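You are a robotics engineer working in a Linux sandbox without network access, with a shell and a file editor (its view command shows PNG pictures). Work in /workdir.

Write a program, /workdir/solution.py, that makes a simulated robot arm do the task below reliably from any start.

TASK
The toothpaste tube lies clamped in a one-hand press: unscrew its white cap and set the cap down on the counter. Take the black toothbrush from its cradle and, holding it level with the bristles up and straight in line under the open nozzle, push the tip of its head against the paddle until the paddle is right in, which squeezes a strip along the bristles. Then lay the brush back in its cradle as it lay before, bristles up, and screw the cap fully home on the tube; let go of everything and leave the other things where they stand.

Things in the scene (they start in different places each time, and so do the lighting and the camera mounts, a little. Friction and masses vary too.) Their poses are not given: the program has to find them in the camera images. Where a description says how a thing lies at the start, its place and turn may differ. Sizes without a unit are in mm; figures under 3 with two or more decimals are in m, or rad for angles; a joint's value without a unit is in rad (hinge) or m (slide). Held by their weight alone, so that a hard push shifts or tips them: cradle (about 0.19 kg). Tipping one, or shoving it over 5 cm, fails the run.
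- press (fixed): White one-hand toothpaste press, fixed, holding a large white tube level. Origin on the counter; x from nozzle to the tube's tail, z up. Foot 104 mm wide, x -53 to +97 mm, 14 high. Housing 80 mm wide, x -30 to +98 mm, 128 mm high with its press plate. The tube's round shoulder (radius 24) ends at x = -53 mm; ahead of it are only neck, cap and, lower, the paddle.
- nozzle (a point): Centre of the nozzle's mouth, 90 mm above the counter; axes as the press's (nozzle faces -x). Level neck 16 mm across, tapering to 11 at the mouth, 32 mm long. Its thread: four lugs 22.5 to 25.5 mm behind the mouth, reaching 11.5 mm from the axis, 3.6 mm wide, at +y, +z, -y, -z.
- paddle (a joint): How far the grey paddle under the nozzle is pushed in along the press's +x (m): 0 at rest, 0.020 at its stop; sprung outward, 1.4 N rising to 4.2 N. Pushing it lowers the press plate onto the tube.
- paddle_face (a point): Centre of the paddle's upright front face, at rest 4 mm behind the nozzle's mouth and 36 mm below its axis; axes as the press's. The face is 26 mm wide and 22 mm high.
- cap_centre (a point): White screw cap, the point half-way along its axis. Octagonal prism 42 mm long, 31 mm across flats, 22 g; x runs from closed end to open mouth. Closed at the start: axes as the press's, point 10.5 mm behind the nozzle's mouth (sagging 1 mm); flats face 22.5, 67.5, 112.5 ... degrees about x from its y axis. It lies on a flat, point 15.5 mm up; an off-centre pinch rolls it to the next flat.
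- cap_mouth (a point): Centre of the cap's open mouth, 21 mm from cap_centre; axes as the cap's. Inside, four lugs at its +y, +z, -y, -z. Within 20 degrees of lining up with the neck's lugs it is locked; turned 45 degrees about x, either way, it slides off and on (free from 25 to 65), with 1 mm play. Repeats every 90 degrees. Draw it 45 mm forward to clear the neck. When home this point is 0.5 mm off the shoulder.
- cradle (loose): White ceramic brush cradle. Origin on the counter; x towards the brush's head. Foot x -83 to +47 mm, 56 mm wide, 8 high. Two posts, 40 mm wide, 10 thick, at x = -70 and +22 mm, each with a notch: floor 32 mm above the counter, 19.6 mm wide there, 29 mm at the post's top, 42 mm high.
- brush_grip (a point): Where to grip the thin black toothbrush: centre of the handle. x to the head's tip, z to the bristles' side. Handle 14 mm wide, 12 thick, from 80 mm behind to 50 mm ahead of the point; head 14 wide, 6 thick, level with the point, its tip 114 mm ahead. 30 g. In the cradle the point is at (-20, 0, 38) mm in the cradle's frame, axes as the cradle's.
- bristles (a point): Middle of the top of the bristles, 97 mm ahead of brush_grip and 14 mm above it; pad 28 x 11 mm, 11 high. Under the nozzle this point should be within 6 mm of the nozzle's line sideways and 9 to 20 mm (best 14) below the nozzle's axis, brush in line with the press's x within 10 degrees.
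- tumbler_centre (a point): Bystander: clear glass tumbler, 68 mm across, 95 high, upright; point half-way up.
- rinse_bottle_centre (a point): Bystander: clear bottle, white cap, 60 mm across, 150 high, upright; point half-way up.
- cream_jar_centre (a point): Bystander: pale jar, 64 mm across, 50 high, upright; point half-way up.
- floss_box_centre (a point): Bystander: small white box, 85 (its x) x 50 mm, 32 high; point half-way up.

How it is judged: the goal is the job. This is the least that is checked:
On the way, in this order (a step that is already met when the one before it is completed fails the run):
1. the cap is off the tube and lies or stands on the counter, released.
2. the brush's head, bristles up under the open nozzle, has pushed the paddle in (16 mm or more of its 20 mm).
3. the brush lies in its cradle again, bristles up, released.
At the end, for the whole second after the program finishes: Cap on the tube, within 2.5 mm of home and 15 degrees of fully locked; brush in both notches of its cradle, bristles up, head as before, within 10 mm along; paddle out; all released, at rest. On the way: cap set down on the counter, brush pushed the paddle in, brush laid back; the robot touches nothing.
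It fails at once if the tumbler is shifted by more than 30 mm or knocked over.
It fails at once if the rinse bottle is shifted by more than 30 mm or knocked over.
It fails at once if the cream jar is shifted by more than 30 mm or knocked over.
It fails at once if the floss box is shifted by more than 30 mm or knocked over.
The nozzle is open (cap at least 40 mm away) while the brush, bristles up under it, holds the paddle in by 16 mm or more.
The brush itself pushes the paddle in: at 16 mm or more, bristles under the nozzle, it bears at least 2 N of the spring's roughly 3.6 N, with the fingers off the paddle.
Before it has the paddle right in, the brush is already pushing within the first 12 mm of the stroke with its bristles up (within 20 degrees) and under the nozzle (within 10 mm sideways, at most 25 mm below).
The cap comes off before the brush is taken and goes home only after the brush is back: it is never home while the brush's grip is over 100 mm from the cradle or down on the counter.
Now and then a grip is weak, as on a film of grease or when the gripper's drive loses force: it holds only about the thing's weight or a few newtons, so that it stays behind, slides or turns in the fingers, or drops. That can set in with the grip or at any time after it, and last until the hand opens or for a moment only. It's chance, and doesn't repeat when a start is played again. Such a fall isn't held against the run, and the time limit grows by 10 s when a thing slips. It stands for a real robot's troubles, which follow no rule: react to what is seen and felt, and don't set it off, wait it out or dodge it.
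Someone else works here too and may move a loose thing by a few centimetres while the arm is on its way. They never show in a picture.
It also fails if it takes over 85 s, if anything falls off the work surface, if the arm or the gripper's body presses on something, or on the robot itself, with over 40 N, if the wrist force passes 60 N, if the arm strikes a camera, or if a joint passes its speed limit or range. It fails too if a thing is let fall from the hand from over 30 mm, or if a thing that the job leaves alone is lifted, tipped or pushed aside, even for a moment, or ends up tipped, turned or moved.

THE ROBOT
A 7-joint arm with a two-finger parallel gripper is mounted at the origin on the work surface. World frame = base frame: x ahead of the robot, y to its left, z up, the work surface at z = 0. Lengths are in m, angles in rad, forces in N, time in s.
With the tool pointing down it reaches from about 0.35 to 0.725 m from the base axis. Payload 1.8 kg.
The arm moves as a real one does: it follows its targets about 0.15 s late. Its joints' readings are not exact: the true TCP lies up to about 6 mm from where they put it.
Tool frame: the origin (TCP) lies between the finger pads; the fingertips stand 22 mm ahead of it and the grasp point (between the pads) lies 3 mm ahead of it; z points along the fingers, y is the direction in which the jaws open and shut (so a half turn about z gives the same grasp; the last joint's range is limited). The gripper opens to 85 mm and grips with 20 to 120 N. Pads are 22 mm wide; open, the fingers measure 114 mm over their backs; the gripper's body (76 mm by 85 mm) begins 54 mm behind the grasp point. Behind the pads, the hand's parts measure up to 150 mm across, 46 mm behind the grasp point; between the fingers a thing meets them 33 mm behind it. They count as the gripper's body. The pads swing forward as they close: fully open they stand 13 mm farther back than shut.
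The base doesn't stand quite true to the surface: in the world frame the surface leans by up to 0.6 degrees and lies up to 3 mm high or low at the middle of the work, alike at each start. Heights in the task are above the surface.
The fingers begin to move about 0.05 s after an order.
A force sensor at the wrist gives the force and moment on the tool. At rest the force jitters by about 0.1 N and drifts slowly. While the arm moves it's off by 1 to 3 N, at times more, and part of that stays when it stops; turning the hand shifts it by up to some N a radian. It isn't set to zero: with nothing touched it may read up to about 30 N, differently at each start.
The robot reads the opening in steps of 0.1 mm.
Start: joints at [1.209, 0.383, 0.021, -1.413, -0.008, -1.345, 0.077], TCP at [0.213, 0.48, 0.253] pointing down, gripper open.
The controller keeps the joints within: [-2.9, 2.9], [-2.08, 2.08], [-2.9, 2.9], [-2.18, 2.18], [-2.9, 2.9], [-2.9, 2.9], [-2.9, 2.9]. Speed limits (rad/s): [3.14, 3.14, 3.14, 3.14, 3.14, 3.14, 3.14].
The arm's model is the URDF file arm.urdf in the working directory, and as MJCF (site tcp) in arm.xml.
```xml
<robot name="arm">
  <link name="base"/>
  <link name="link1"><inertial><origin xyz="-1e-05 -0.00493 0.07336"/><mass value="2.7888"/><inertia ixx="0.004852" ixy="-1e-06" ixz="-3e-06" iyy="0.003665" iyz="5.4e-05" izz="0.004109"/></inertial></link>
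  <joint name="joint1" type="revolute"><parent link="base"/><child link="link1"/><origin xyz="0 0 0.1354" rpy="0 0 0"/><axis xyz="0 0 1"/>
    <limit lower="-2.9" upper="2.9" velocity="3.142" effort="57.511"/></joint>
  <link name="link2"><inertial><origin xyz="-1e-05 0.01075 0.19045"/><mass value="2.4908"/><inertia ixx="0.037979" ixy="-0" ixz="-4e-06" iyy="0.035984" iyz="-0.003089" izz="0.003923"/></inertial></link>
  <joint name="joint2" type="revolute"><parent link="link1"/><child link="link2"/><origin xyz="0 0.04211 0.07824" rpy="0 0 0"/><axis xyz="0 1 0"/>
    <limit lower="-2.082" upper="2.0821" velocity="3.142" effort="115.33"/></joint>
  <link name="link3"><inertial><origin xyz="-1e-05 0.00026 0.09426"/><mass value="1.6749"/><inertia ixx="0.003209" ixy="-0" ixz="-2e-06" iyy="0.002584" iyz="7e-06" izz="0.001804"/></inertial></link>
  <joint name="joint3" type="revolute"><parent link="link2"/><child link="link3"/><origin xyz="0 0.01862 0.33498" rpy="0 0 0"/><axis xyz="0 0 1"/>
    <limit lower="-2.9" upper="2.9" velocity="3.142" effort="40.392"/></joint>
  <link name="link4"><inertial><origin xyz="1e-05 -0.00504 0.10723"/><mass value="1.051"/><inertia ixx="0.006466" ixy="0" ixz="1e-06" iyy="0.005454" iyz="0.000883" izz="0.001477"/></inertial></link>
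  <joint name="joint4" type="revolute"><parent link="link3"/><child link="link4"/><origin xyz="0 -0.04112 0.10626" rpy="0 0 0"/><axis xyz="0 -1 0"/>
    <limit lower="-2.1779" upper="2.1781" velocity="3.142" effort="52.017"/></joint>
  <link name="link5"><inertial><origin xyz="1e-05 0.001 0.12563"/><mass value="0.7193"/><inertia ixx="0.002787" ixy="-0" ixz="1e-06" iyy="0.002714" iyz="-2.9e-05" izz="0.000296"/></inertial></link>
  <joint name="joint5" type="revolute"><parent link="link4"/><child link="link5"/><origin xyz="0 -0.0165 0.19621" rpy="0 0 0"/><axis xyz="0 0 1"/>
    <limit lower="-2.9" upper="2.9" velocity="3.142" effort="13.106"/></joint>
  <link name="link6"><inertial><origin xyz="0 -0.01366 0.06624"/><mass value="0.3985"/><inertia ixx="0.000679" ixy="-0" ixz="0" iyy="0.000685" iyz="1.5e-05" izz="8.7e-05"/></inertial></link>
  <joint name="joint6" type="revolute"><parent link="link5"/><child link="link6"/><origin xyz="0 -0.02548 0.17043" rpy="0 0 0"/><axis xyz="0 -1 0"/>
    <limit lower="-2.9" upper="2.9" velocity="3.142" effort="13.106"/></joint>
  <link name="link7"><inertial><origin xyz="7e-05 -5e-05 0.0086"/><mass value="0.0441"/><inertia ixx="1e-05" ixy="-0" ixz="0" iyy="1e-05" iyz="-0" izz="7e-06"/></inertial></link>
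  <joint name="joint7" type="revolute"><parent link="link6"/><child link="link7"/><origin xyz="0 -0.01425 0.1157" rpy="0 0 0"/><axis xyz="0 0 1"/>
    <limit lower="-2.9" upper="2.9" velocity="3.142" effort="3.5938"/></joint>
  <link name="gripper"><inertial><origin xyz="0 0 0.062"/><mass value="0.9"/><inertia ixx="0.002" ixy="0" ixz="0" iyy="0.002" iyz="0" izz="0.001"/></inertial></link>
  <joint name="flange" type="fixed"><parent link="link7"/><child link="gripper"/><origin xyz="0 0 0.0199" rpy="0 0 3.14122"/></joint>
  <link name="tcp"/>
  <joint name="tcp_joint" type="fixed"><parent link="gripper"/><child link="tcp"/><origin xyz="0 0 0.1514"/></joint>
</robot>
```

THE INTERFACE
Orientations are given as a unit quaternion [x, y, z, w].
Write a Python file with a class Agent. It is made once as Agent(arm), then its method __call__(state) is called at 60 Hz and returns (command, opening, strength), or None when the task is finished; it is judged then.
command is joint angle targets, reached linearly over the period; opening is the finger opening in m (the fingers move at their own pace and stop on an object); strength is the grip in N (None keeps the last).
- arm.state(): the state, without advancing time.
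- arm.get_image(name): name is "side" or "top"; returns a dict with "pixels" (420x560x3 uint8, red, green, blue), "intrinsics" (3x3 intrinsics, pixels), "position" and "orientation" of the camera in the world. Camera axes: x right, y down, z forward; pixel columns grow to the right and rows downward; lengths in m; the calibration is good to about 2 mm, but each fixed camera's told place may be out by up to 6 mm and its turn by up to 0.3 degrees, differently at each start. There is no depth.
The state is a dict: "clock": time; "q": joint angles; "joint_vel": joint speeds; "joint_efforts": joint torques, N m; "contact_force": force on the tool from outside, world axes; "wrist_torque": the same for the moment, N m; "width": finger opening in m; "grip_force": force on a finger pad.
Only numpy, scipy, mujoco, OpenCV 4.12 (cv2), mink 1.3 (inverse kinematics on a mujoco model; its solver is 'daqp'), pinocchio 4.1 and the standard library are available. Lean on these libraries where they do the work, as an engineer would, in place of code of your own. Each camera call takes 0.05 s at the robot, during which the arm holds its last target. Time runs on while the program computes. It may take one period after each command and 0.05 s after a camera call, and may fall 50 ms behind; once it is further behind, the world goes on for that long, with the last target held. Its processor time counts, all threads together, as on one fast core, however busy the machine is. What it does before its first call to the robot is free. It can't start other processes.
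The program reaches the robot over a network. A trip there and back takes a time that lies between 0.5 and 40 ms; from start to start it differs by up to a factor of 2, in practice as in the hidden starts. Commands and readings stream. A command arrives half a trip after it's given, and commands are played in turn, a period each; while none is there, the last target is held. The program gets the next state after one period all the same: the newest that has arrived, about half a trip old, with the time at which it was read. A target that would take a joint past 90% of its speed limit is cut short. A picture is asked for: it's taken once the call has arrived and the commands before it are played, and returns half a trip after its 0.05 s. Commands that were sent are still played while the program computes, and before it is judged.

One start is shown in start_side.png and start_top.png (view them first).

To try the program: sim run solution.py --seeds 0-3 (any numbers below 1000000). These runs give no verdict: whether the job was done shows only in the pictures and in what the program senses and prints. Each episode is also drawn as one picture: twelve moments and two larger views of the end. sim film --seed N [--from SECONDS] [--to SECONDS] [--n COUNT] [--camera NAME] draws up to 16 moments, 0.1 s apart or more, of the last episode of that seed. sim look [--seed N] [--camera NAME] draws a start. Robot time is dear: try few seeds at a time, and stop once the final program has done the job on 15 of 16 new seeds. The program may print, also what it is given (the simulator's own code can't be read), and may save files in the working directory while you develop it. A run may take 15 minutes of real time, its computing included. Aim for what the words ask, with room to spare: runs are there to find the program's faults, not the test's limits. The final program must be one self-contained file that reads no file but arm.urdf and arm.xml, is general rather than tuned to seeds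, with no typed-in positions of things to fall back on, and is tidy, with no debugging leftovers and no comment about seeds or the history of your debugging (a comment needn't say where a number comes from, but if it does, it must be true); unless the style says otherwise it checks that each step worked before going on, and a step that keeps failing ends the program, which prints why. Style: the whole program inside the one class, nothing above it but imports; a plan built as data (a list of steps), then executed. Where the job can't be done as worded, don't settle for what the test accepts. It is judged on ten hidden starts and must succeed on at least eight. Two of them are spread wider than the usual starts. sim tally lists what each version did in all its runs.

```bash
cd /workdir; ls -la; cat arm.xml; sim --help; nproc; free -g
```

View /workdir/start_side.png

View /workdir/start_top.png

```text
total 604
drwxr-xr-x  3 agent agent   4096 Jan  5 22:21 .
drwxr-xr-x 23 root  root    4096 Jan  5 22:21 ..
-rw-r--r--  1 agent agent   3451 Jan  1  1970 arm.urdf
-rw-r--r--  1 agent agent   2390 Jan  1  1970 arm.xml
drwxr-xr-x  2 agent agent   4096 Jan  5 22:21 pics
-rw-r--r--  1 agent agent 280214 Jan  1  1970 start_side.png
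-rw-r--r--  1 agent agent 313684 Jan  1  1970 start_top.png
<mujoco model="arm">
  <compiler angle="radian" eulerseq="XYZ"/>
  <worldbody>
    <body name="link1" pos="0 0 0.1354" euler="0 0 0">
      <joint name="joint1" axis="0 0 1" range="-2.9 2.9" armature="0.254"/>
      <inertial pos="-1e-05 -0.00493 0.07336" mass="2.7888" fullinertia="0.004852 0.003665 0.004109 -1e-06 -3e-06 5.4e-05"/>
      <body name="link2" pos="0 0.04211 0.07824" euler="0 0 0">
        <joint name="joint2" axis="0 1 0" range="-2.082 2.0821" armature="0.477"/>
        <inertial pos="-1e-05 0.01075 0.19045" mass="2.4908" fullinertia="0.037979 0.035984 0.003923 -0 -4e-06 -0.003089"/>
        <body name="link3" pos="0 0.01862 0.33498" euler="0 0 0">
          <joint name="joint3" axis="0 0 1" range="-2.9 2.9" armature="0.111"/>
          <inertial pos="-1e-05 0.00026 0.09426" mass="1.6749" fullinertia="0.003209 0.002584 0.001804 -0 -2e-06 7e-06"/>
          <body name="link4" pos="0 -0.04112 0.10626" euler="0 0 0">
            <joint name="joint4" axis="0 -1 0" range="-2.1779 2.1781" armature="0.12"/>
            <inertial pos="1e-05 -0.00504 0.10723" mass="1.051" fullinertia="0.006466 0.005454 0.001477 0 1e-06 0.000883"/>
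            <body name="link5" pos="0 -0.0165 0.19621" euler="0 0 0">
              <joint name="joint5" axis="0 0 1" range="-2.9 2.9" armature="0.0252"/>
              <inertial pos="1e-05 0.001 0.12563" mass="0.7193" fullinertia="0.002787 0.002714 0.000296 -0 1e-06 -2.9e-05"/>
              <body name="link6" pos="0 -0.02548 0.17043" euler="0 0 0">
                <joint name="joint6" axis="0 -1 0" range="-2.9 2.9" armature="0.0246"/>
                <inertial pos="0 -0.01366 0.06624" mass="0.3985" fullinertia="0.000679 0.000685 8.7e-05 -0 0 1.5e-05"/>
                <body name="link7" pos="0 -0.01425 0.1157" euler="0 0 0">
                  <joint name="joint7" axis="0 0 1" range="-2.9 2.9" armature="0.00252"/>
                  <inertial pos="7e-05 -5e-05 0.0086" mass="0.0441" fullinertia="1e-05 1e-05 7e-06 -0 0 -0"/>
                  <body name="gripper" pos="0 0 0.0199" euler="0 0 3.14122">
                    <inertial pos="0 0 0.062" mass="0.9" diaginertia="0.002 0.002 0.001"/>
                    <site name="tcp" pos="0 0 0.1514"/>
                  </body>
                </body>
              </body>
            </body>
          </body>
        </body>
      </body>
    </body>
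  </worldbody>
</mujoco>usage: sim [-h] {run,look,film,tally} ...

positional arguments:
  {run,look,film,tally}

options:
  -h, --help            show this help message and exit
4
               total        used        free      shared  buff/cache   available
Mem:               7           0           6           0           0           7
Swap:              0           0           0
```

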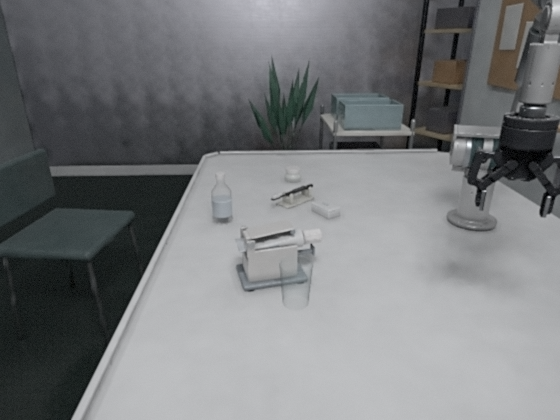

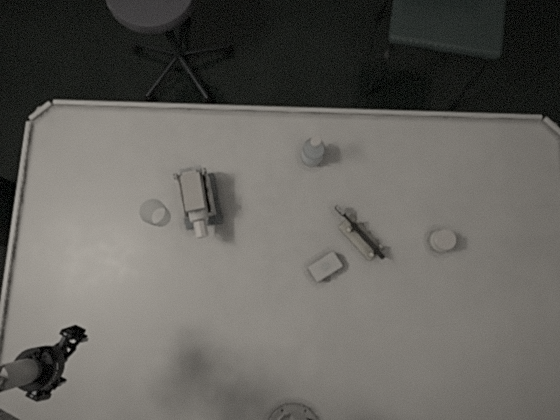

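```bash
cd /workdir; for c in run look film tally; do sim $c --help; done; ls pics; python -c "import matplotlib; print(1)"; python -V; pip list 2>/dev/null
```

```text
usage: sim run [-h] [--seeds SEEDS] [--film] program

positional arguments:
  program

options:
  -h, --help     show this help message and exit
  --seeds SEEDS
  --film
usage: sim look [-h] [--seed SEED] [--camera CAMERA]

options:
  -h, --help       show this help message and exit
  --seed SEED
  --camera CAMERA
usage: sim film [-h] [--seed SEED] [--from START] [--to STOP] [--n N]
                [--camera CAMERA]

options:
  -h, --help       show this help message and exit
  --seed SEED
  --from START
  --to STOP
  --n N
  --camera CAMERA
usage: sim tally [-h] [program]

positional arguments:
  program

options:
  -h, --help  show this help message and exit
Python 3.13.15
Traceback (most recent call last):
  File "<string>", line 1, in <module>
    import matplotlib; print(1)
    ^^^^^^^^^^^^^^^^^
ModuleNotFoundError: No module named 'matplotlib'
```

```bash
cd /workdir; mkdir -p data; cat > grab.py <<'E'
import numpy as np, pickle, time, os, glob
class Agent:
    def __init__(s, arm):
        s.arm=arm
    def __call__(s, st):
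        d={'state':st,'top':[],'side':[]}
        for i in range(6):
            for c in('top','side'):
                d[c].append(s.arm.get_image(c))
        print(st, s.arm.state()['clock'])
        for c in('top','side'): print({k:v for k,v in d[c][0].items() if k!='pixels'})
        tag='%08d'%(abs(int(d['top'][0]['position'][0]*1e8)))
        print('TAG',tag)
        pickle.dump(d,open('data/g%s.pkl'%tag,'wb'))
        return None
E
time sim run grab.py --seeds 0-1; ls data pics
```

```text
seed 0: ran (2.02 s)
  peaks (forces smoothed over 0.04 s; joint_speed as a share of its limit): {'wrist_N': 0.07, 'joint_speed': 0.0}
  printed:
    {'clock': 0.0, 'q': array([ 1.20886852,  0.38898991,  0.02576304, -1.41371075,  0.00392169,
           -1.34220134,  0.07350969]), 'joint_vel': array([-0.00064194,  0.00030013, -0.00043339,  0.00245271,  0.00774685,
            0.00179865,  0.00028502]), 'joint_efforts': array([-3.00228743e-01, -1.75878258e+01, -8.85579703e-01,  1.06006593e+01,
           -4.00755140e-01, -1.56836682e-01,  1.18716117e-02]), 'contact_force': array([  5.51557149,  10.61417103, -17.77958064]), 'wrist_torque': array([ 0.24959111, -0.33193582, -0.12210532]), 'grip_force': 0.0, 'width': 0.085442} 0.725
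    {'intrinsics': array([[431.10202806,   0.        , 284.34277265],
           [  0.        , 431.10202806, 211.22644516],
           [  0.        ,   0.        ,   1.        ]]), 'position': array([0.35706913, 0.0280622 , 1.20331237]), 'orientation': array([-0.70125212,  0.70659653, -0.06608336,  0.06782171])}
    {'intrinsics': array([[409.80972768,   0.        , 276.83961518],
           [  0.        , 409.80972768, 208.11860228],
           [  0.        ,   0.        ,   1.        ]]), 'position': array([0.62367292, 1.10081773, 0.49314952]), 'orientation': array([ 0.00950215,  0.82486902, -0.56492041, -0.0191244 ])}
    TAG 35706913
seed 1: ran (2.14 s)
  peaks (forces smoothed over 0.04 s; joint_speed as a share of its limit): {'wrist_N': 0.07, 'joint_speed': 0.0}
  printed:
    {'clock': 0.0, 'q': array([ 1.20888447,  0.38900453,  0.02574079, -1.41372663,  0.0039262 ,
           -1.34215914,  0.07347815]), 'joint_vel': array([-0.00050711,  0.00064255,  0.00132575,  0.00325036,  0.00786259,
            0.00109876,  0.00054917]), 'joint_efforts': array([-2.98501228e-01, -1.75749715e+01, -8.79400151e-01,  1.06159609e+01,
           -3.89304653e-01, -1.51899712e-01,  1.16703472e-02]), 'contact_force': array([  1.58428442, -10.10935717,  -4.58445056]), 'wrist_torque': array([-0.10964571,  0.03409553, -0.1249616 ]), 'grip_force': 0.0, 'width': 0.085442} 0.8333
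    {'intrinsics': array([[431.10202806,   0.        , 284.34277265],
           [  0.        , 431.10202806, 211.22644516],
           [  0.        ,   0.        ,   1.        ]]), 'position': array([0.33871325, 0.03821005, 1.22510678]), 'orientation': array([-0.68817927,  0.71884848, -0.06640075,  0.07250577])}
    {'intrinsics': array([[409.80972768,   0.        , 276.83961518],
           [  0.        , 409.80972768, 208.11860228],
           [  0.        ,   0.        ,   1.        ]]), 'position': array([0.62290911, 1.11540984, 0.50871605]), 'orientation': array([ 0.0289059 ,  0.82684104, -0.56163515, -0.00801848])}
    TAG 33871325
2 run
data:
g33871325.pkl
g35706913.pkl

pics:

real	0m3.288s
user	0m0.013s
sys	0m0.009s
```

```bash
cd /workdir; sed -i '/print(st/d; /for c in(.top.,.side.): print/d' grab.py; sim run grab.py --seeds 0-23 > log.txt; python - <<'E'
import re,os
t=open('log.txt').read()
for s,tag in re.findall(r'seed (\d+):.*?TAG (\d+)',t,re.S): os.rename(f'data/g{tag}.pkl',f'data/s{s}.pkl')
import pickle,numpy as np,cv2
for c in('top','side'):
  for k in range(2):
    ims=[]
    for s in range(12*k,12*k+12):
        d=pickle.load(open(f'data/s{s}.pkl','rb'))
        im=np.mean([x['pixels'] for x in d[c]],0).astype(np.uint8)[:,:,::-1].copy()
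        cv2.putText(im,str(s),(5,110),0,0.8,(0,0,255),2)
        ims.append(im[80:])
    cv2.imwrite(f'pics/all_{c}{k}.png',np.vstack([np.hstack(ims[i:i+3]) for i in range(0,12,3)]))
E
```

View /workdir/pics/all_top0.png

View /workdir/pics/all_side0.png

View /workdir/pics/all_top1.png

View /workdir/pics/all_side1.png

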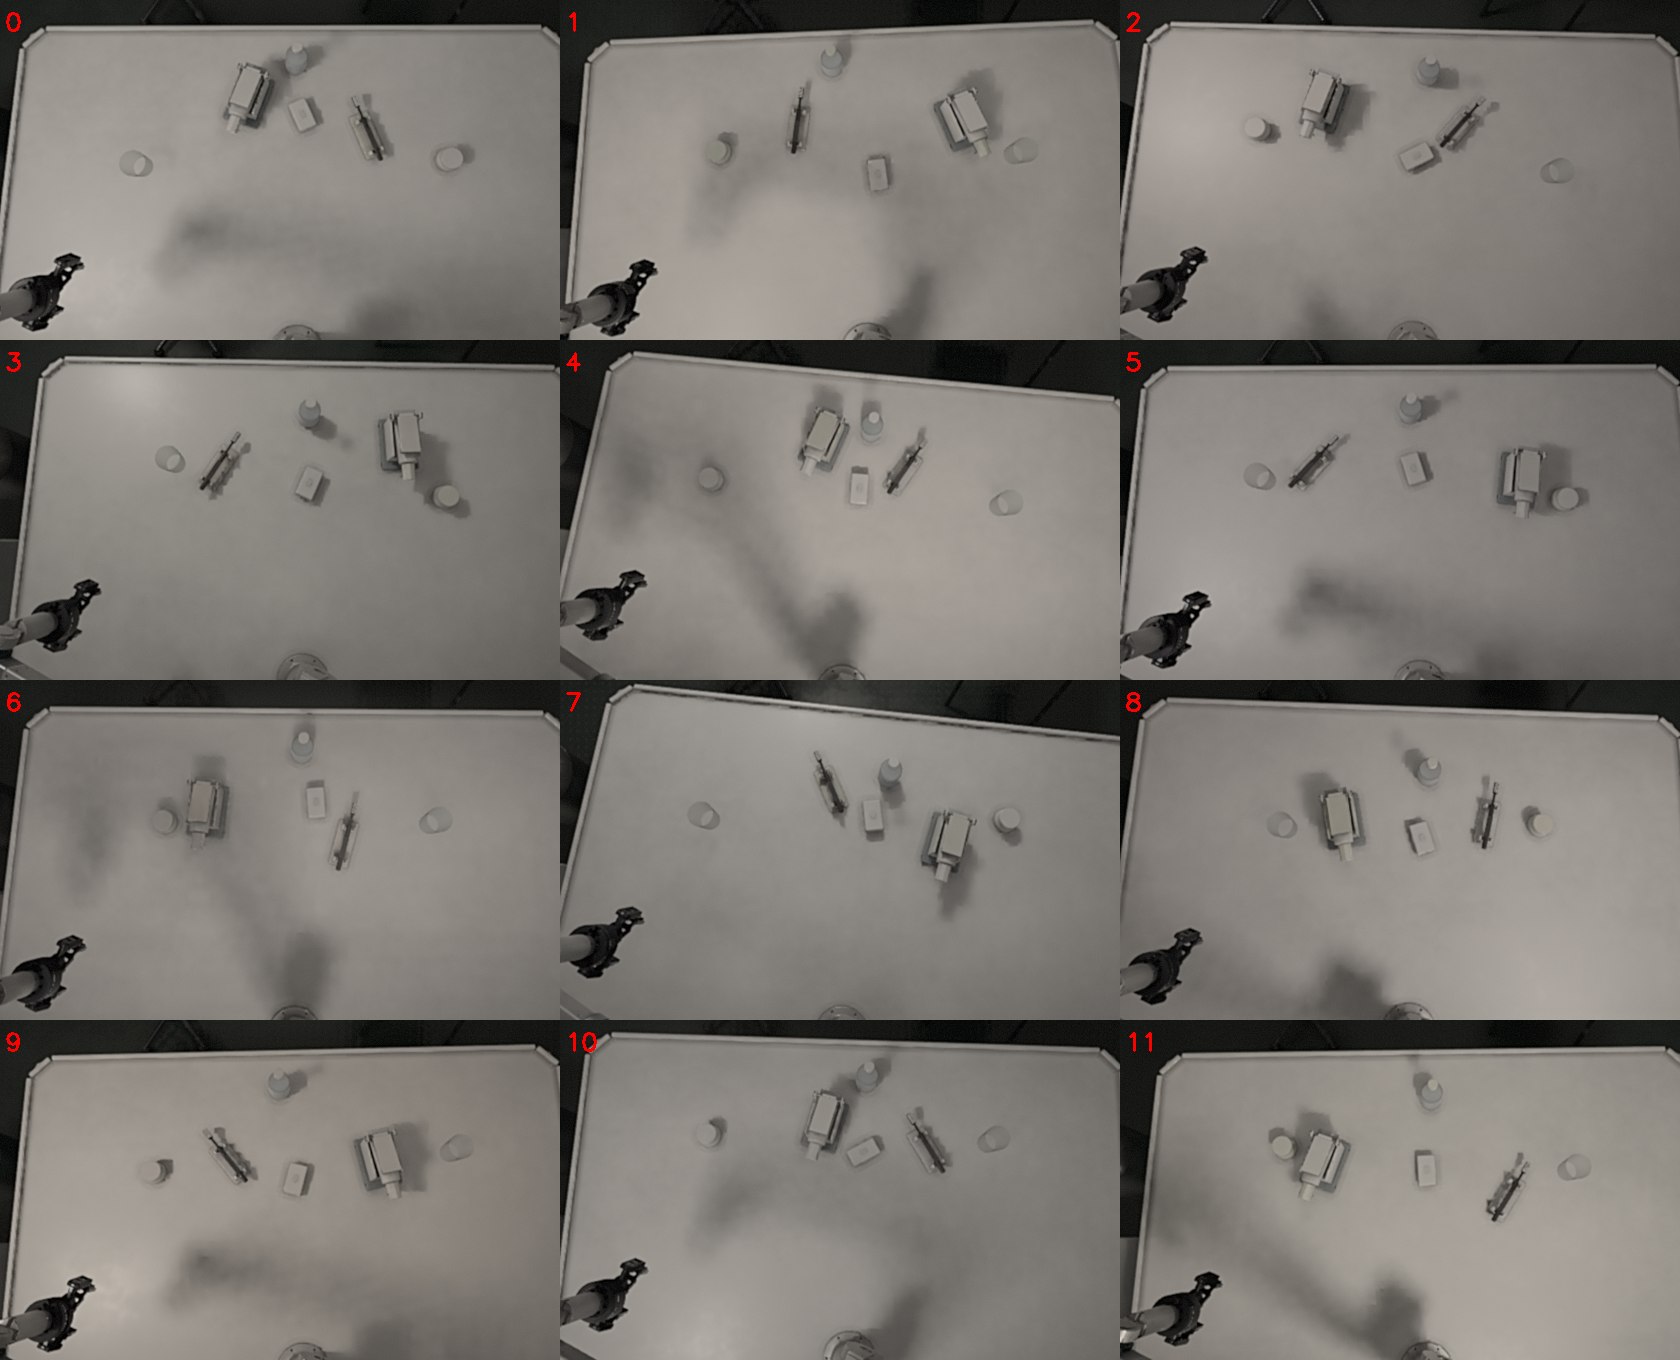

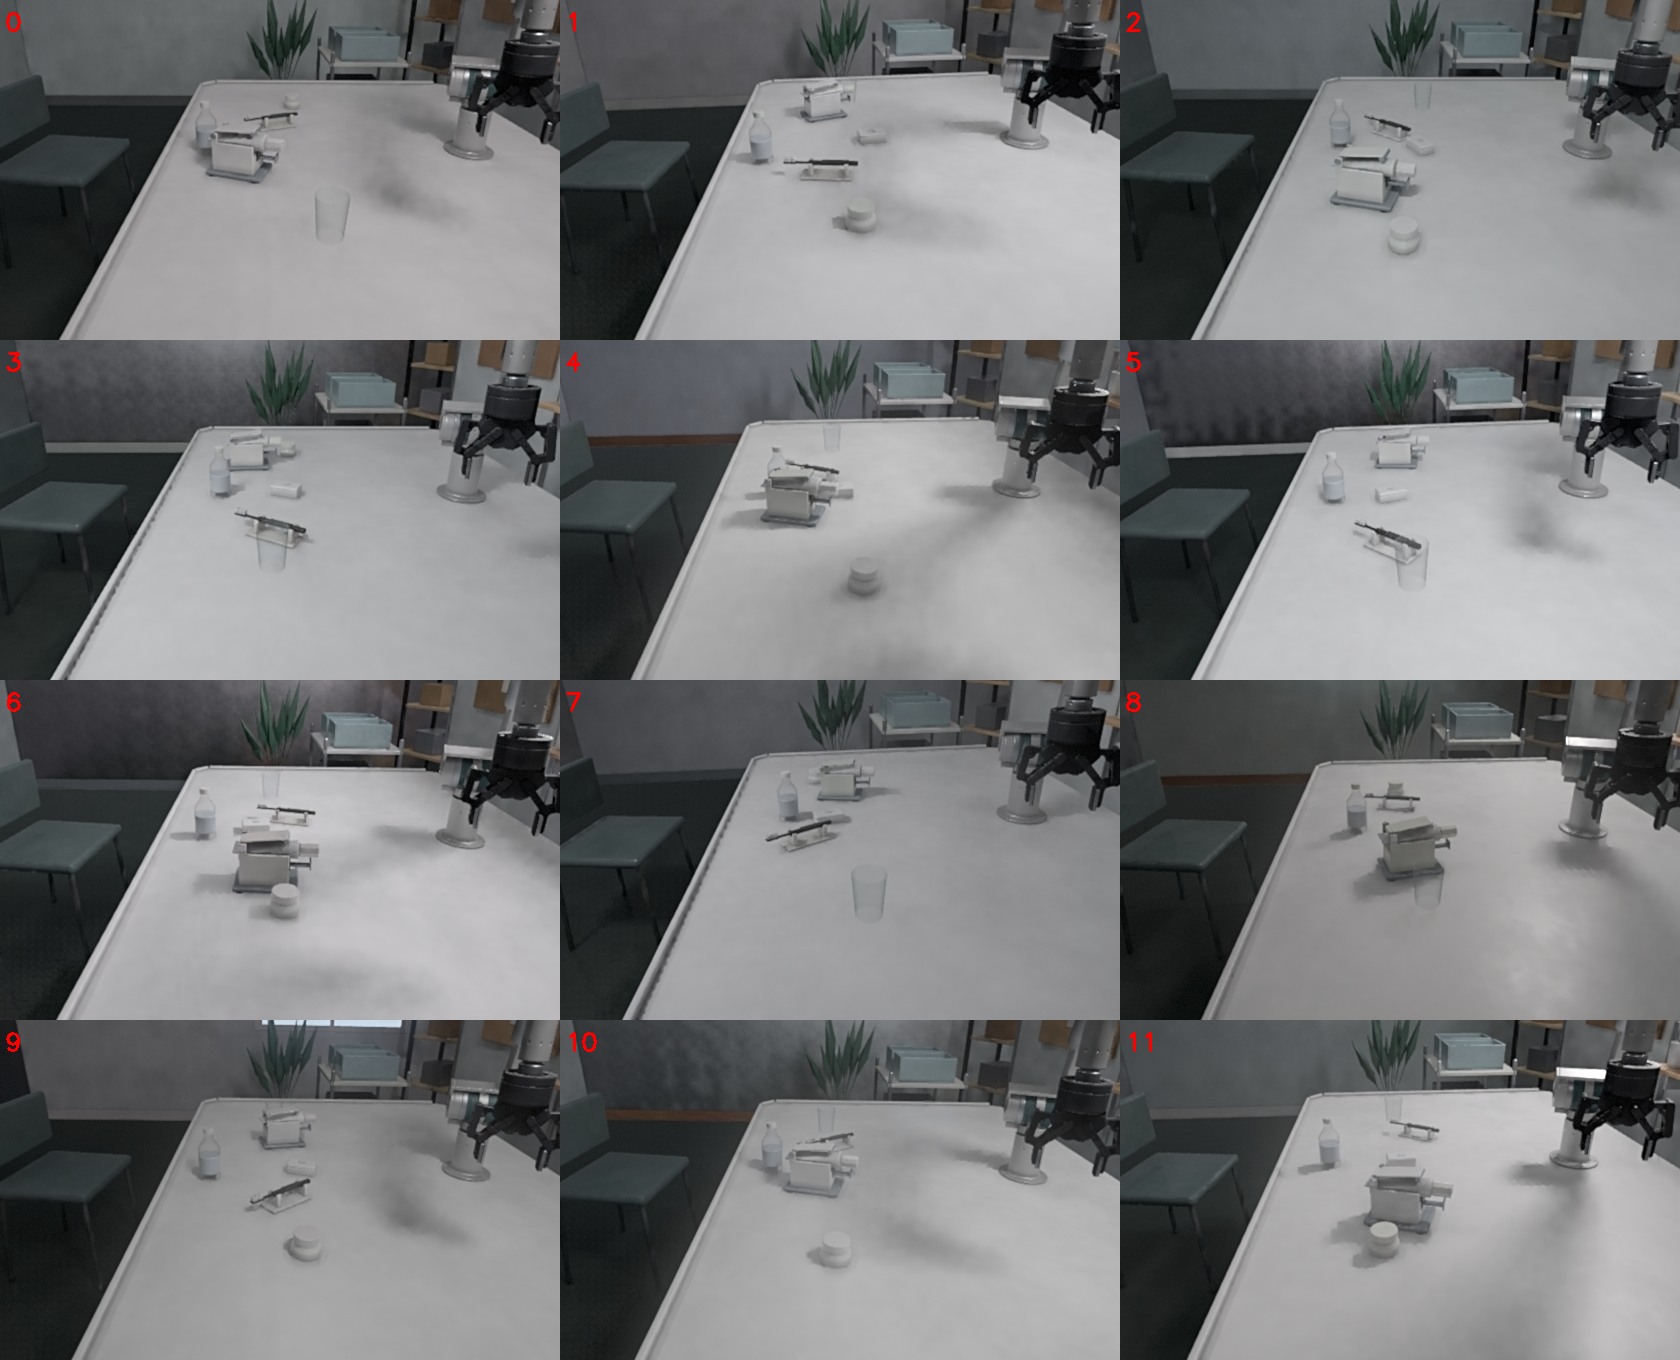

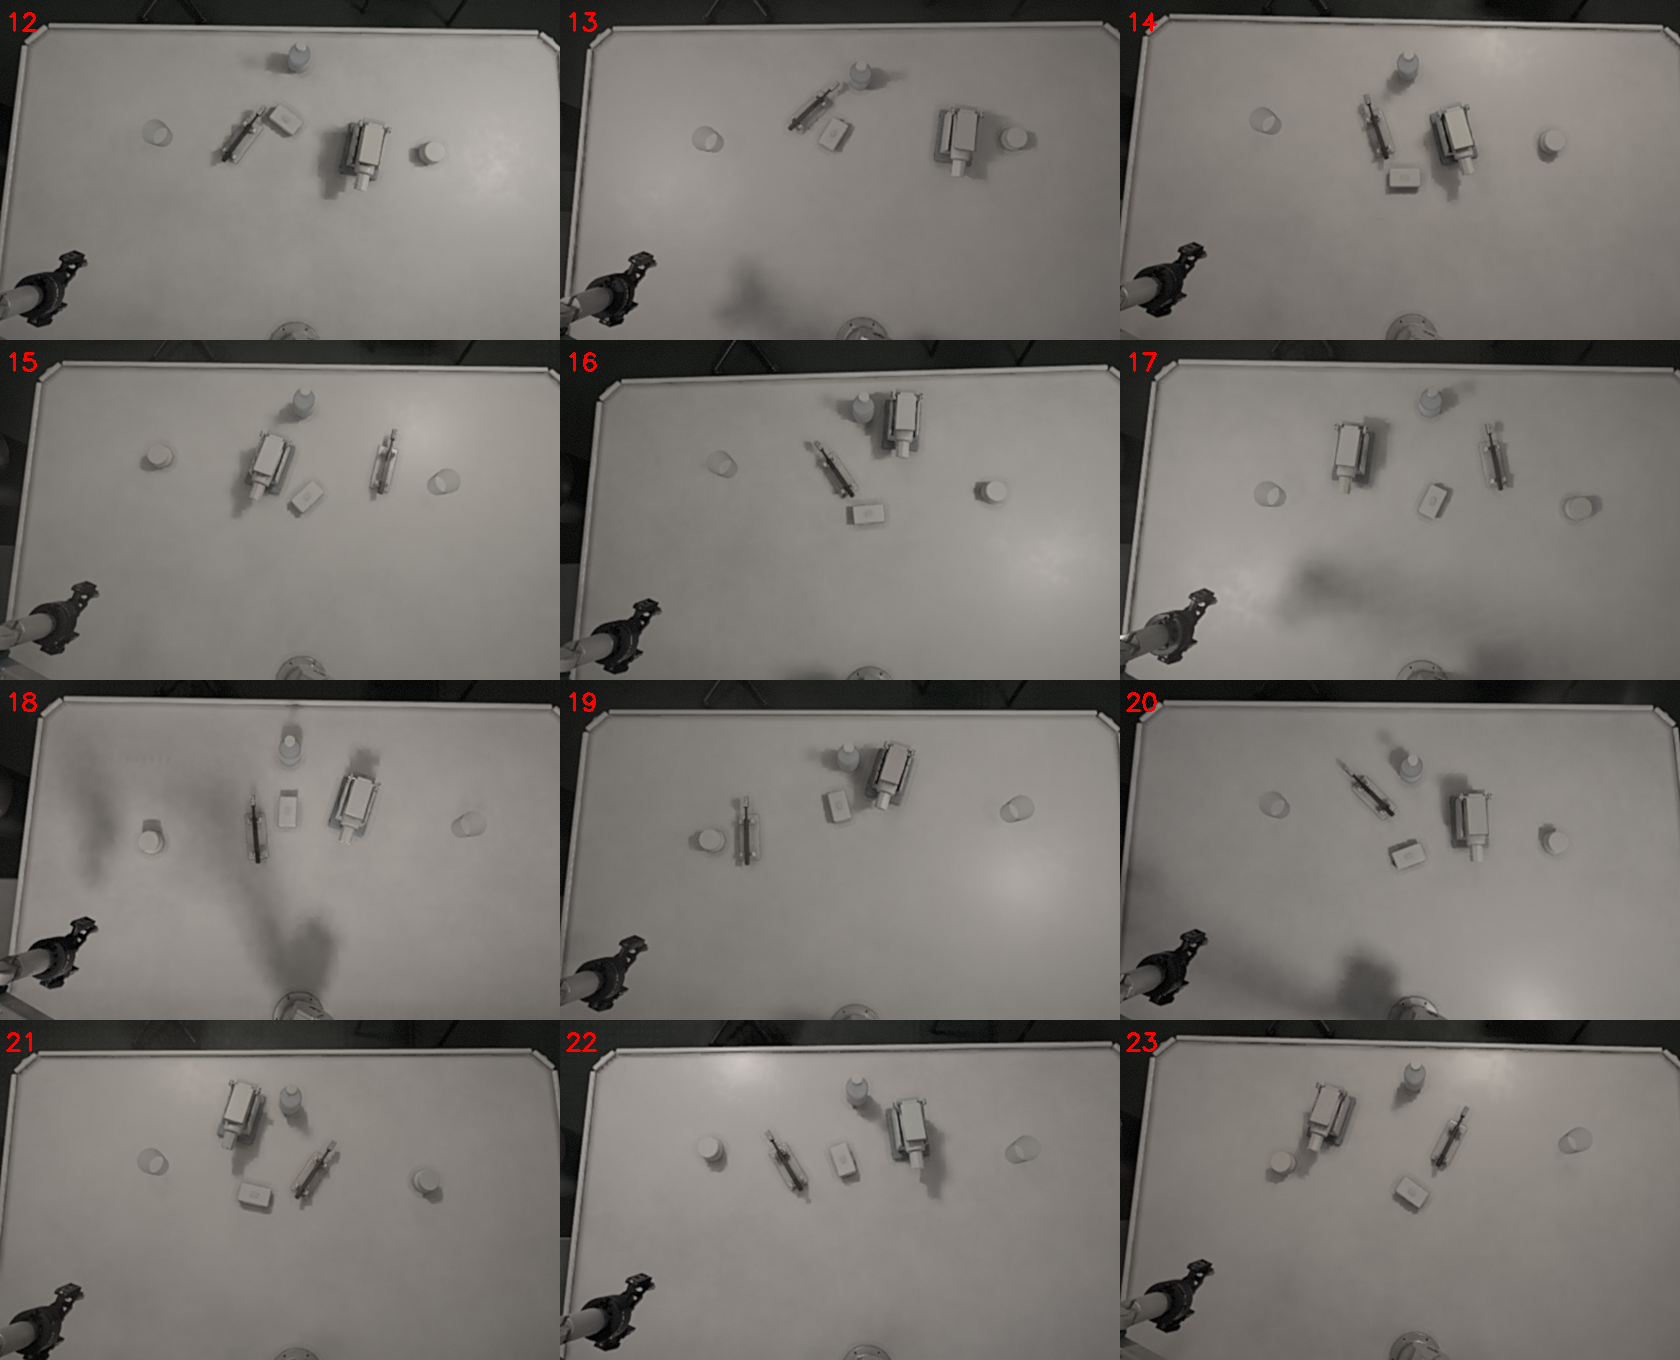

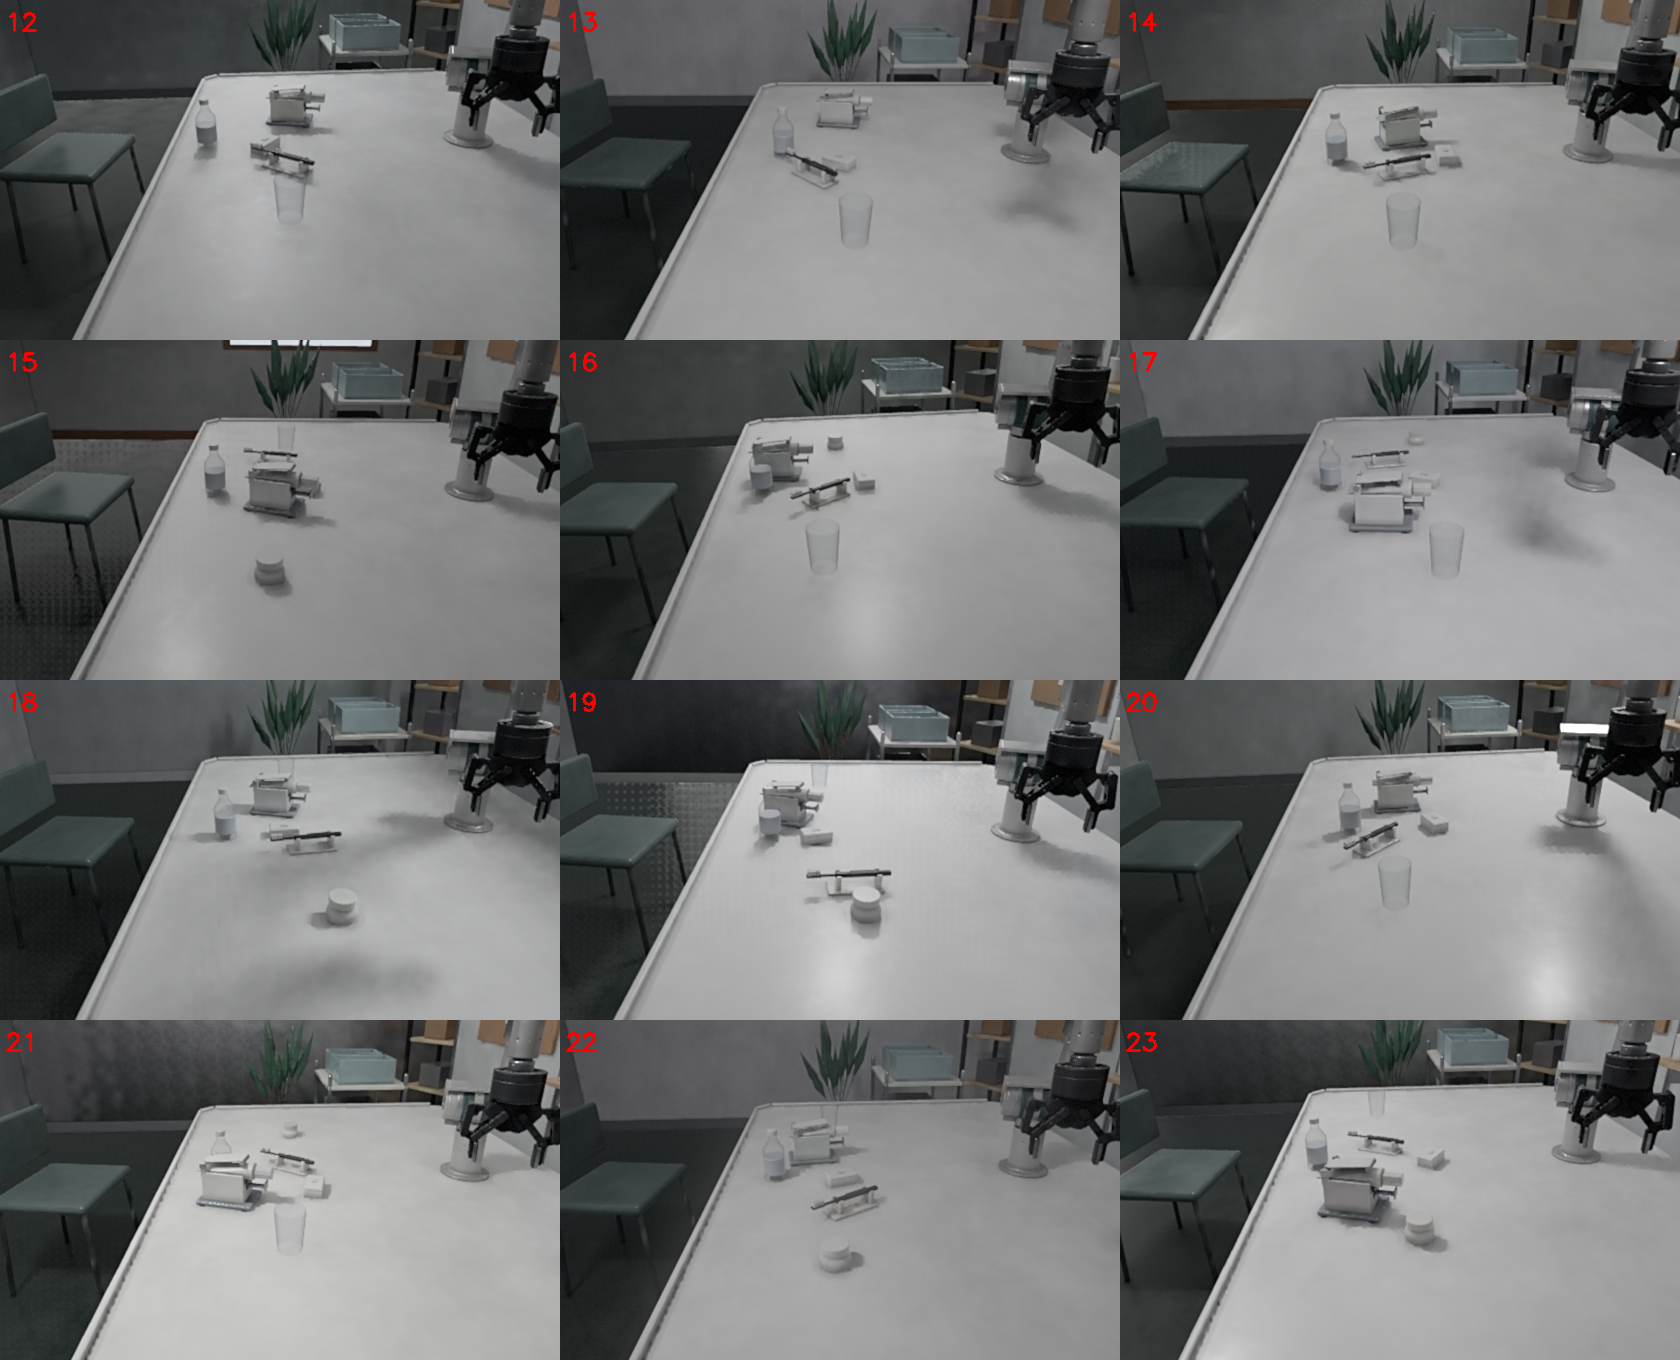

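```bash
cd /workdir; cat > u.py <<'E'
import pickle,numpy as np,cv2
from scipy.spatial.transform import Rotation as Ro
def load(s,c):
    d=pickle.load(open(f'data/s{s}.pkl','rb'))
    x=dict(d[c][0]); x['pixels']=np.mean([x['pixels'] for x in d[c]],0).astype(np.float32); return x
def crop(im,cx,cy,r,z,norm=True):
    a=im[cy-r:cy+r,cx-r:cx+r].astype(np.float32)
    if norm: a=(a-a.min())/(a.max()-a.min())*255
    return np.clip(cv2.resize(a,None,fx=z,fy=z,interpolation=cv2.INTER_CUBIC),0,255).astype(np.uint8)[:,:,::-1]
E
python - <<'E'
from u import *
T=[(0,248,178),(1,402,200),(6,205,212),(13,398,220)]
S=[(2,250,258),(6,275,262),(17,268,245),(23,235,248)]
B=[(0,368,208),(3,222,205),(19,188,230),(11,388,248)]
r1=np.hstack([crop(load(s,'top')['pixels'],x,y,48,5) for s,x,y in T])
r2=np.hstack([crop(load(s,'side')['pixels'],x,y,48,5) for s,x,y in S])
r3=np.hstack([crop(load(s,'top')['pixels'],x,y,48,5) for s,x,y in B[:3]]+[crop(load(19,'side')['pixels'],290,280,48,5)])
cv2.imwrite('pics/z.png',np.vstack([r1,r2,r3]))
d=pickle.load(open('data/s0.pkl','rb'))
for c in d:
  if c!='state':
    a=np.array([x['pixels'] for x in d[c]]).astype(float); print(c,a[:,250:300,250:350].std(0,ddof=1).mean(), a.mean((1,2,3)), [x['position'] for x in d[c]][:2])
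E
sim look --seed 2; sim look --seed 2 --camera foo; sim film --seed 2 --camera foo; sim film --seed 2 --n 2; ls pics
```

View /workdir/pics/z.png

```text
top 1.7215006759523868 [108.41097789 108.41108418 108.41090986 108.40827098 108.41164541
 108.41243906] [array([0.35706913, 0.0280622 , 1.20331237]), array([0.35706913, 0.0280622 , 1.20331237])]
side 1.0217353777288014 [113.67961735 113.68147959 113.68695011 113.68184666 113.68017999
 113.68956774] [array([0.62367292, 1.10081773, 0.49314952]), array([0.62367292, 1.10081773, 0.49314952])]
picture: /workdir/pics/look_1.png
picture: /workdir/pics/part_0_2.png
all_side0.png
all_side1.png
all_top0.png
all_top1.png
look_1.png
part_0_2.png
z.png
refused: cameras: side, top
refused: cameras: side, top
```

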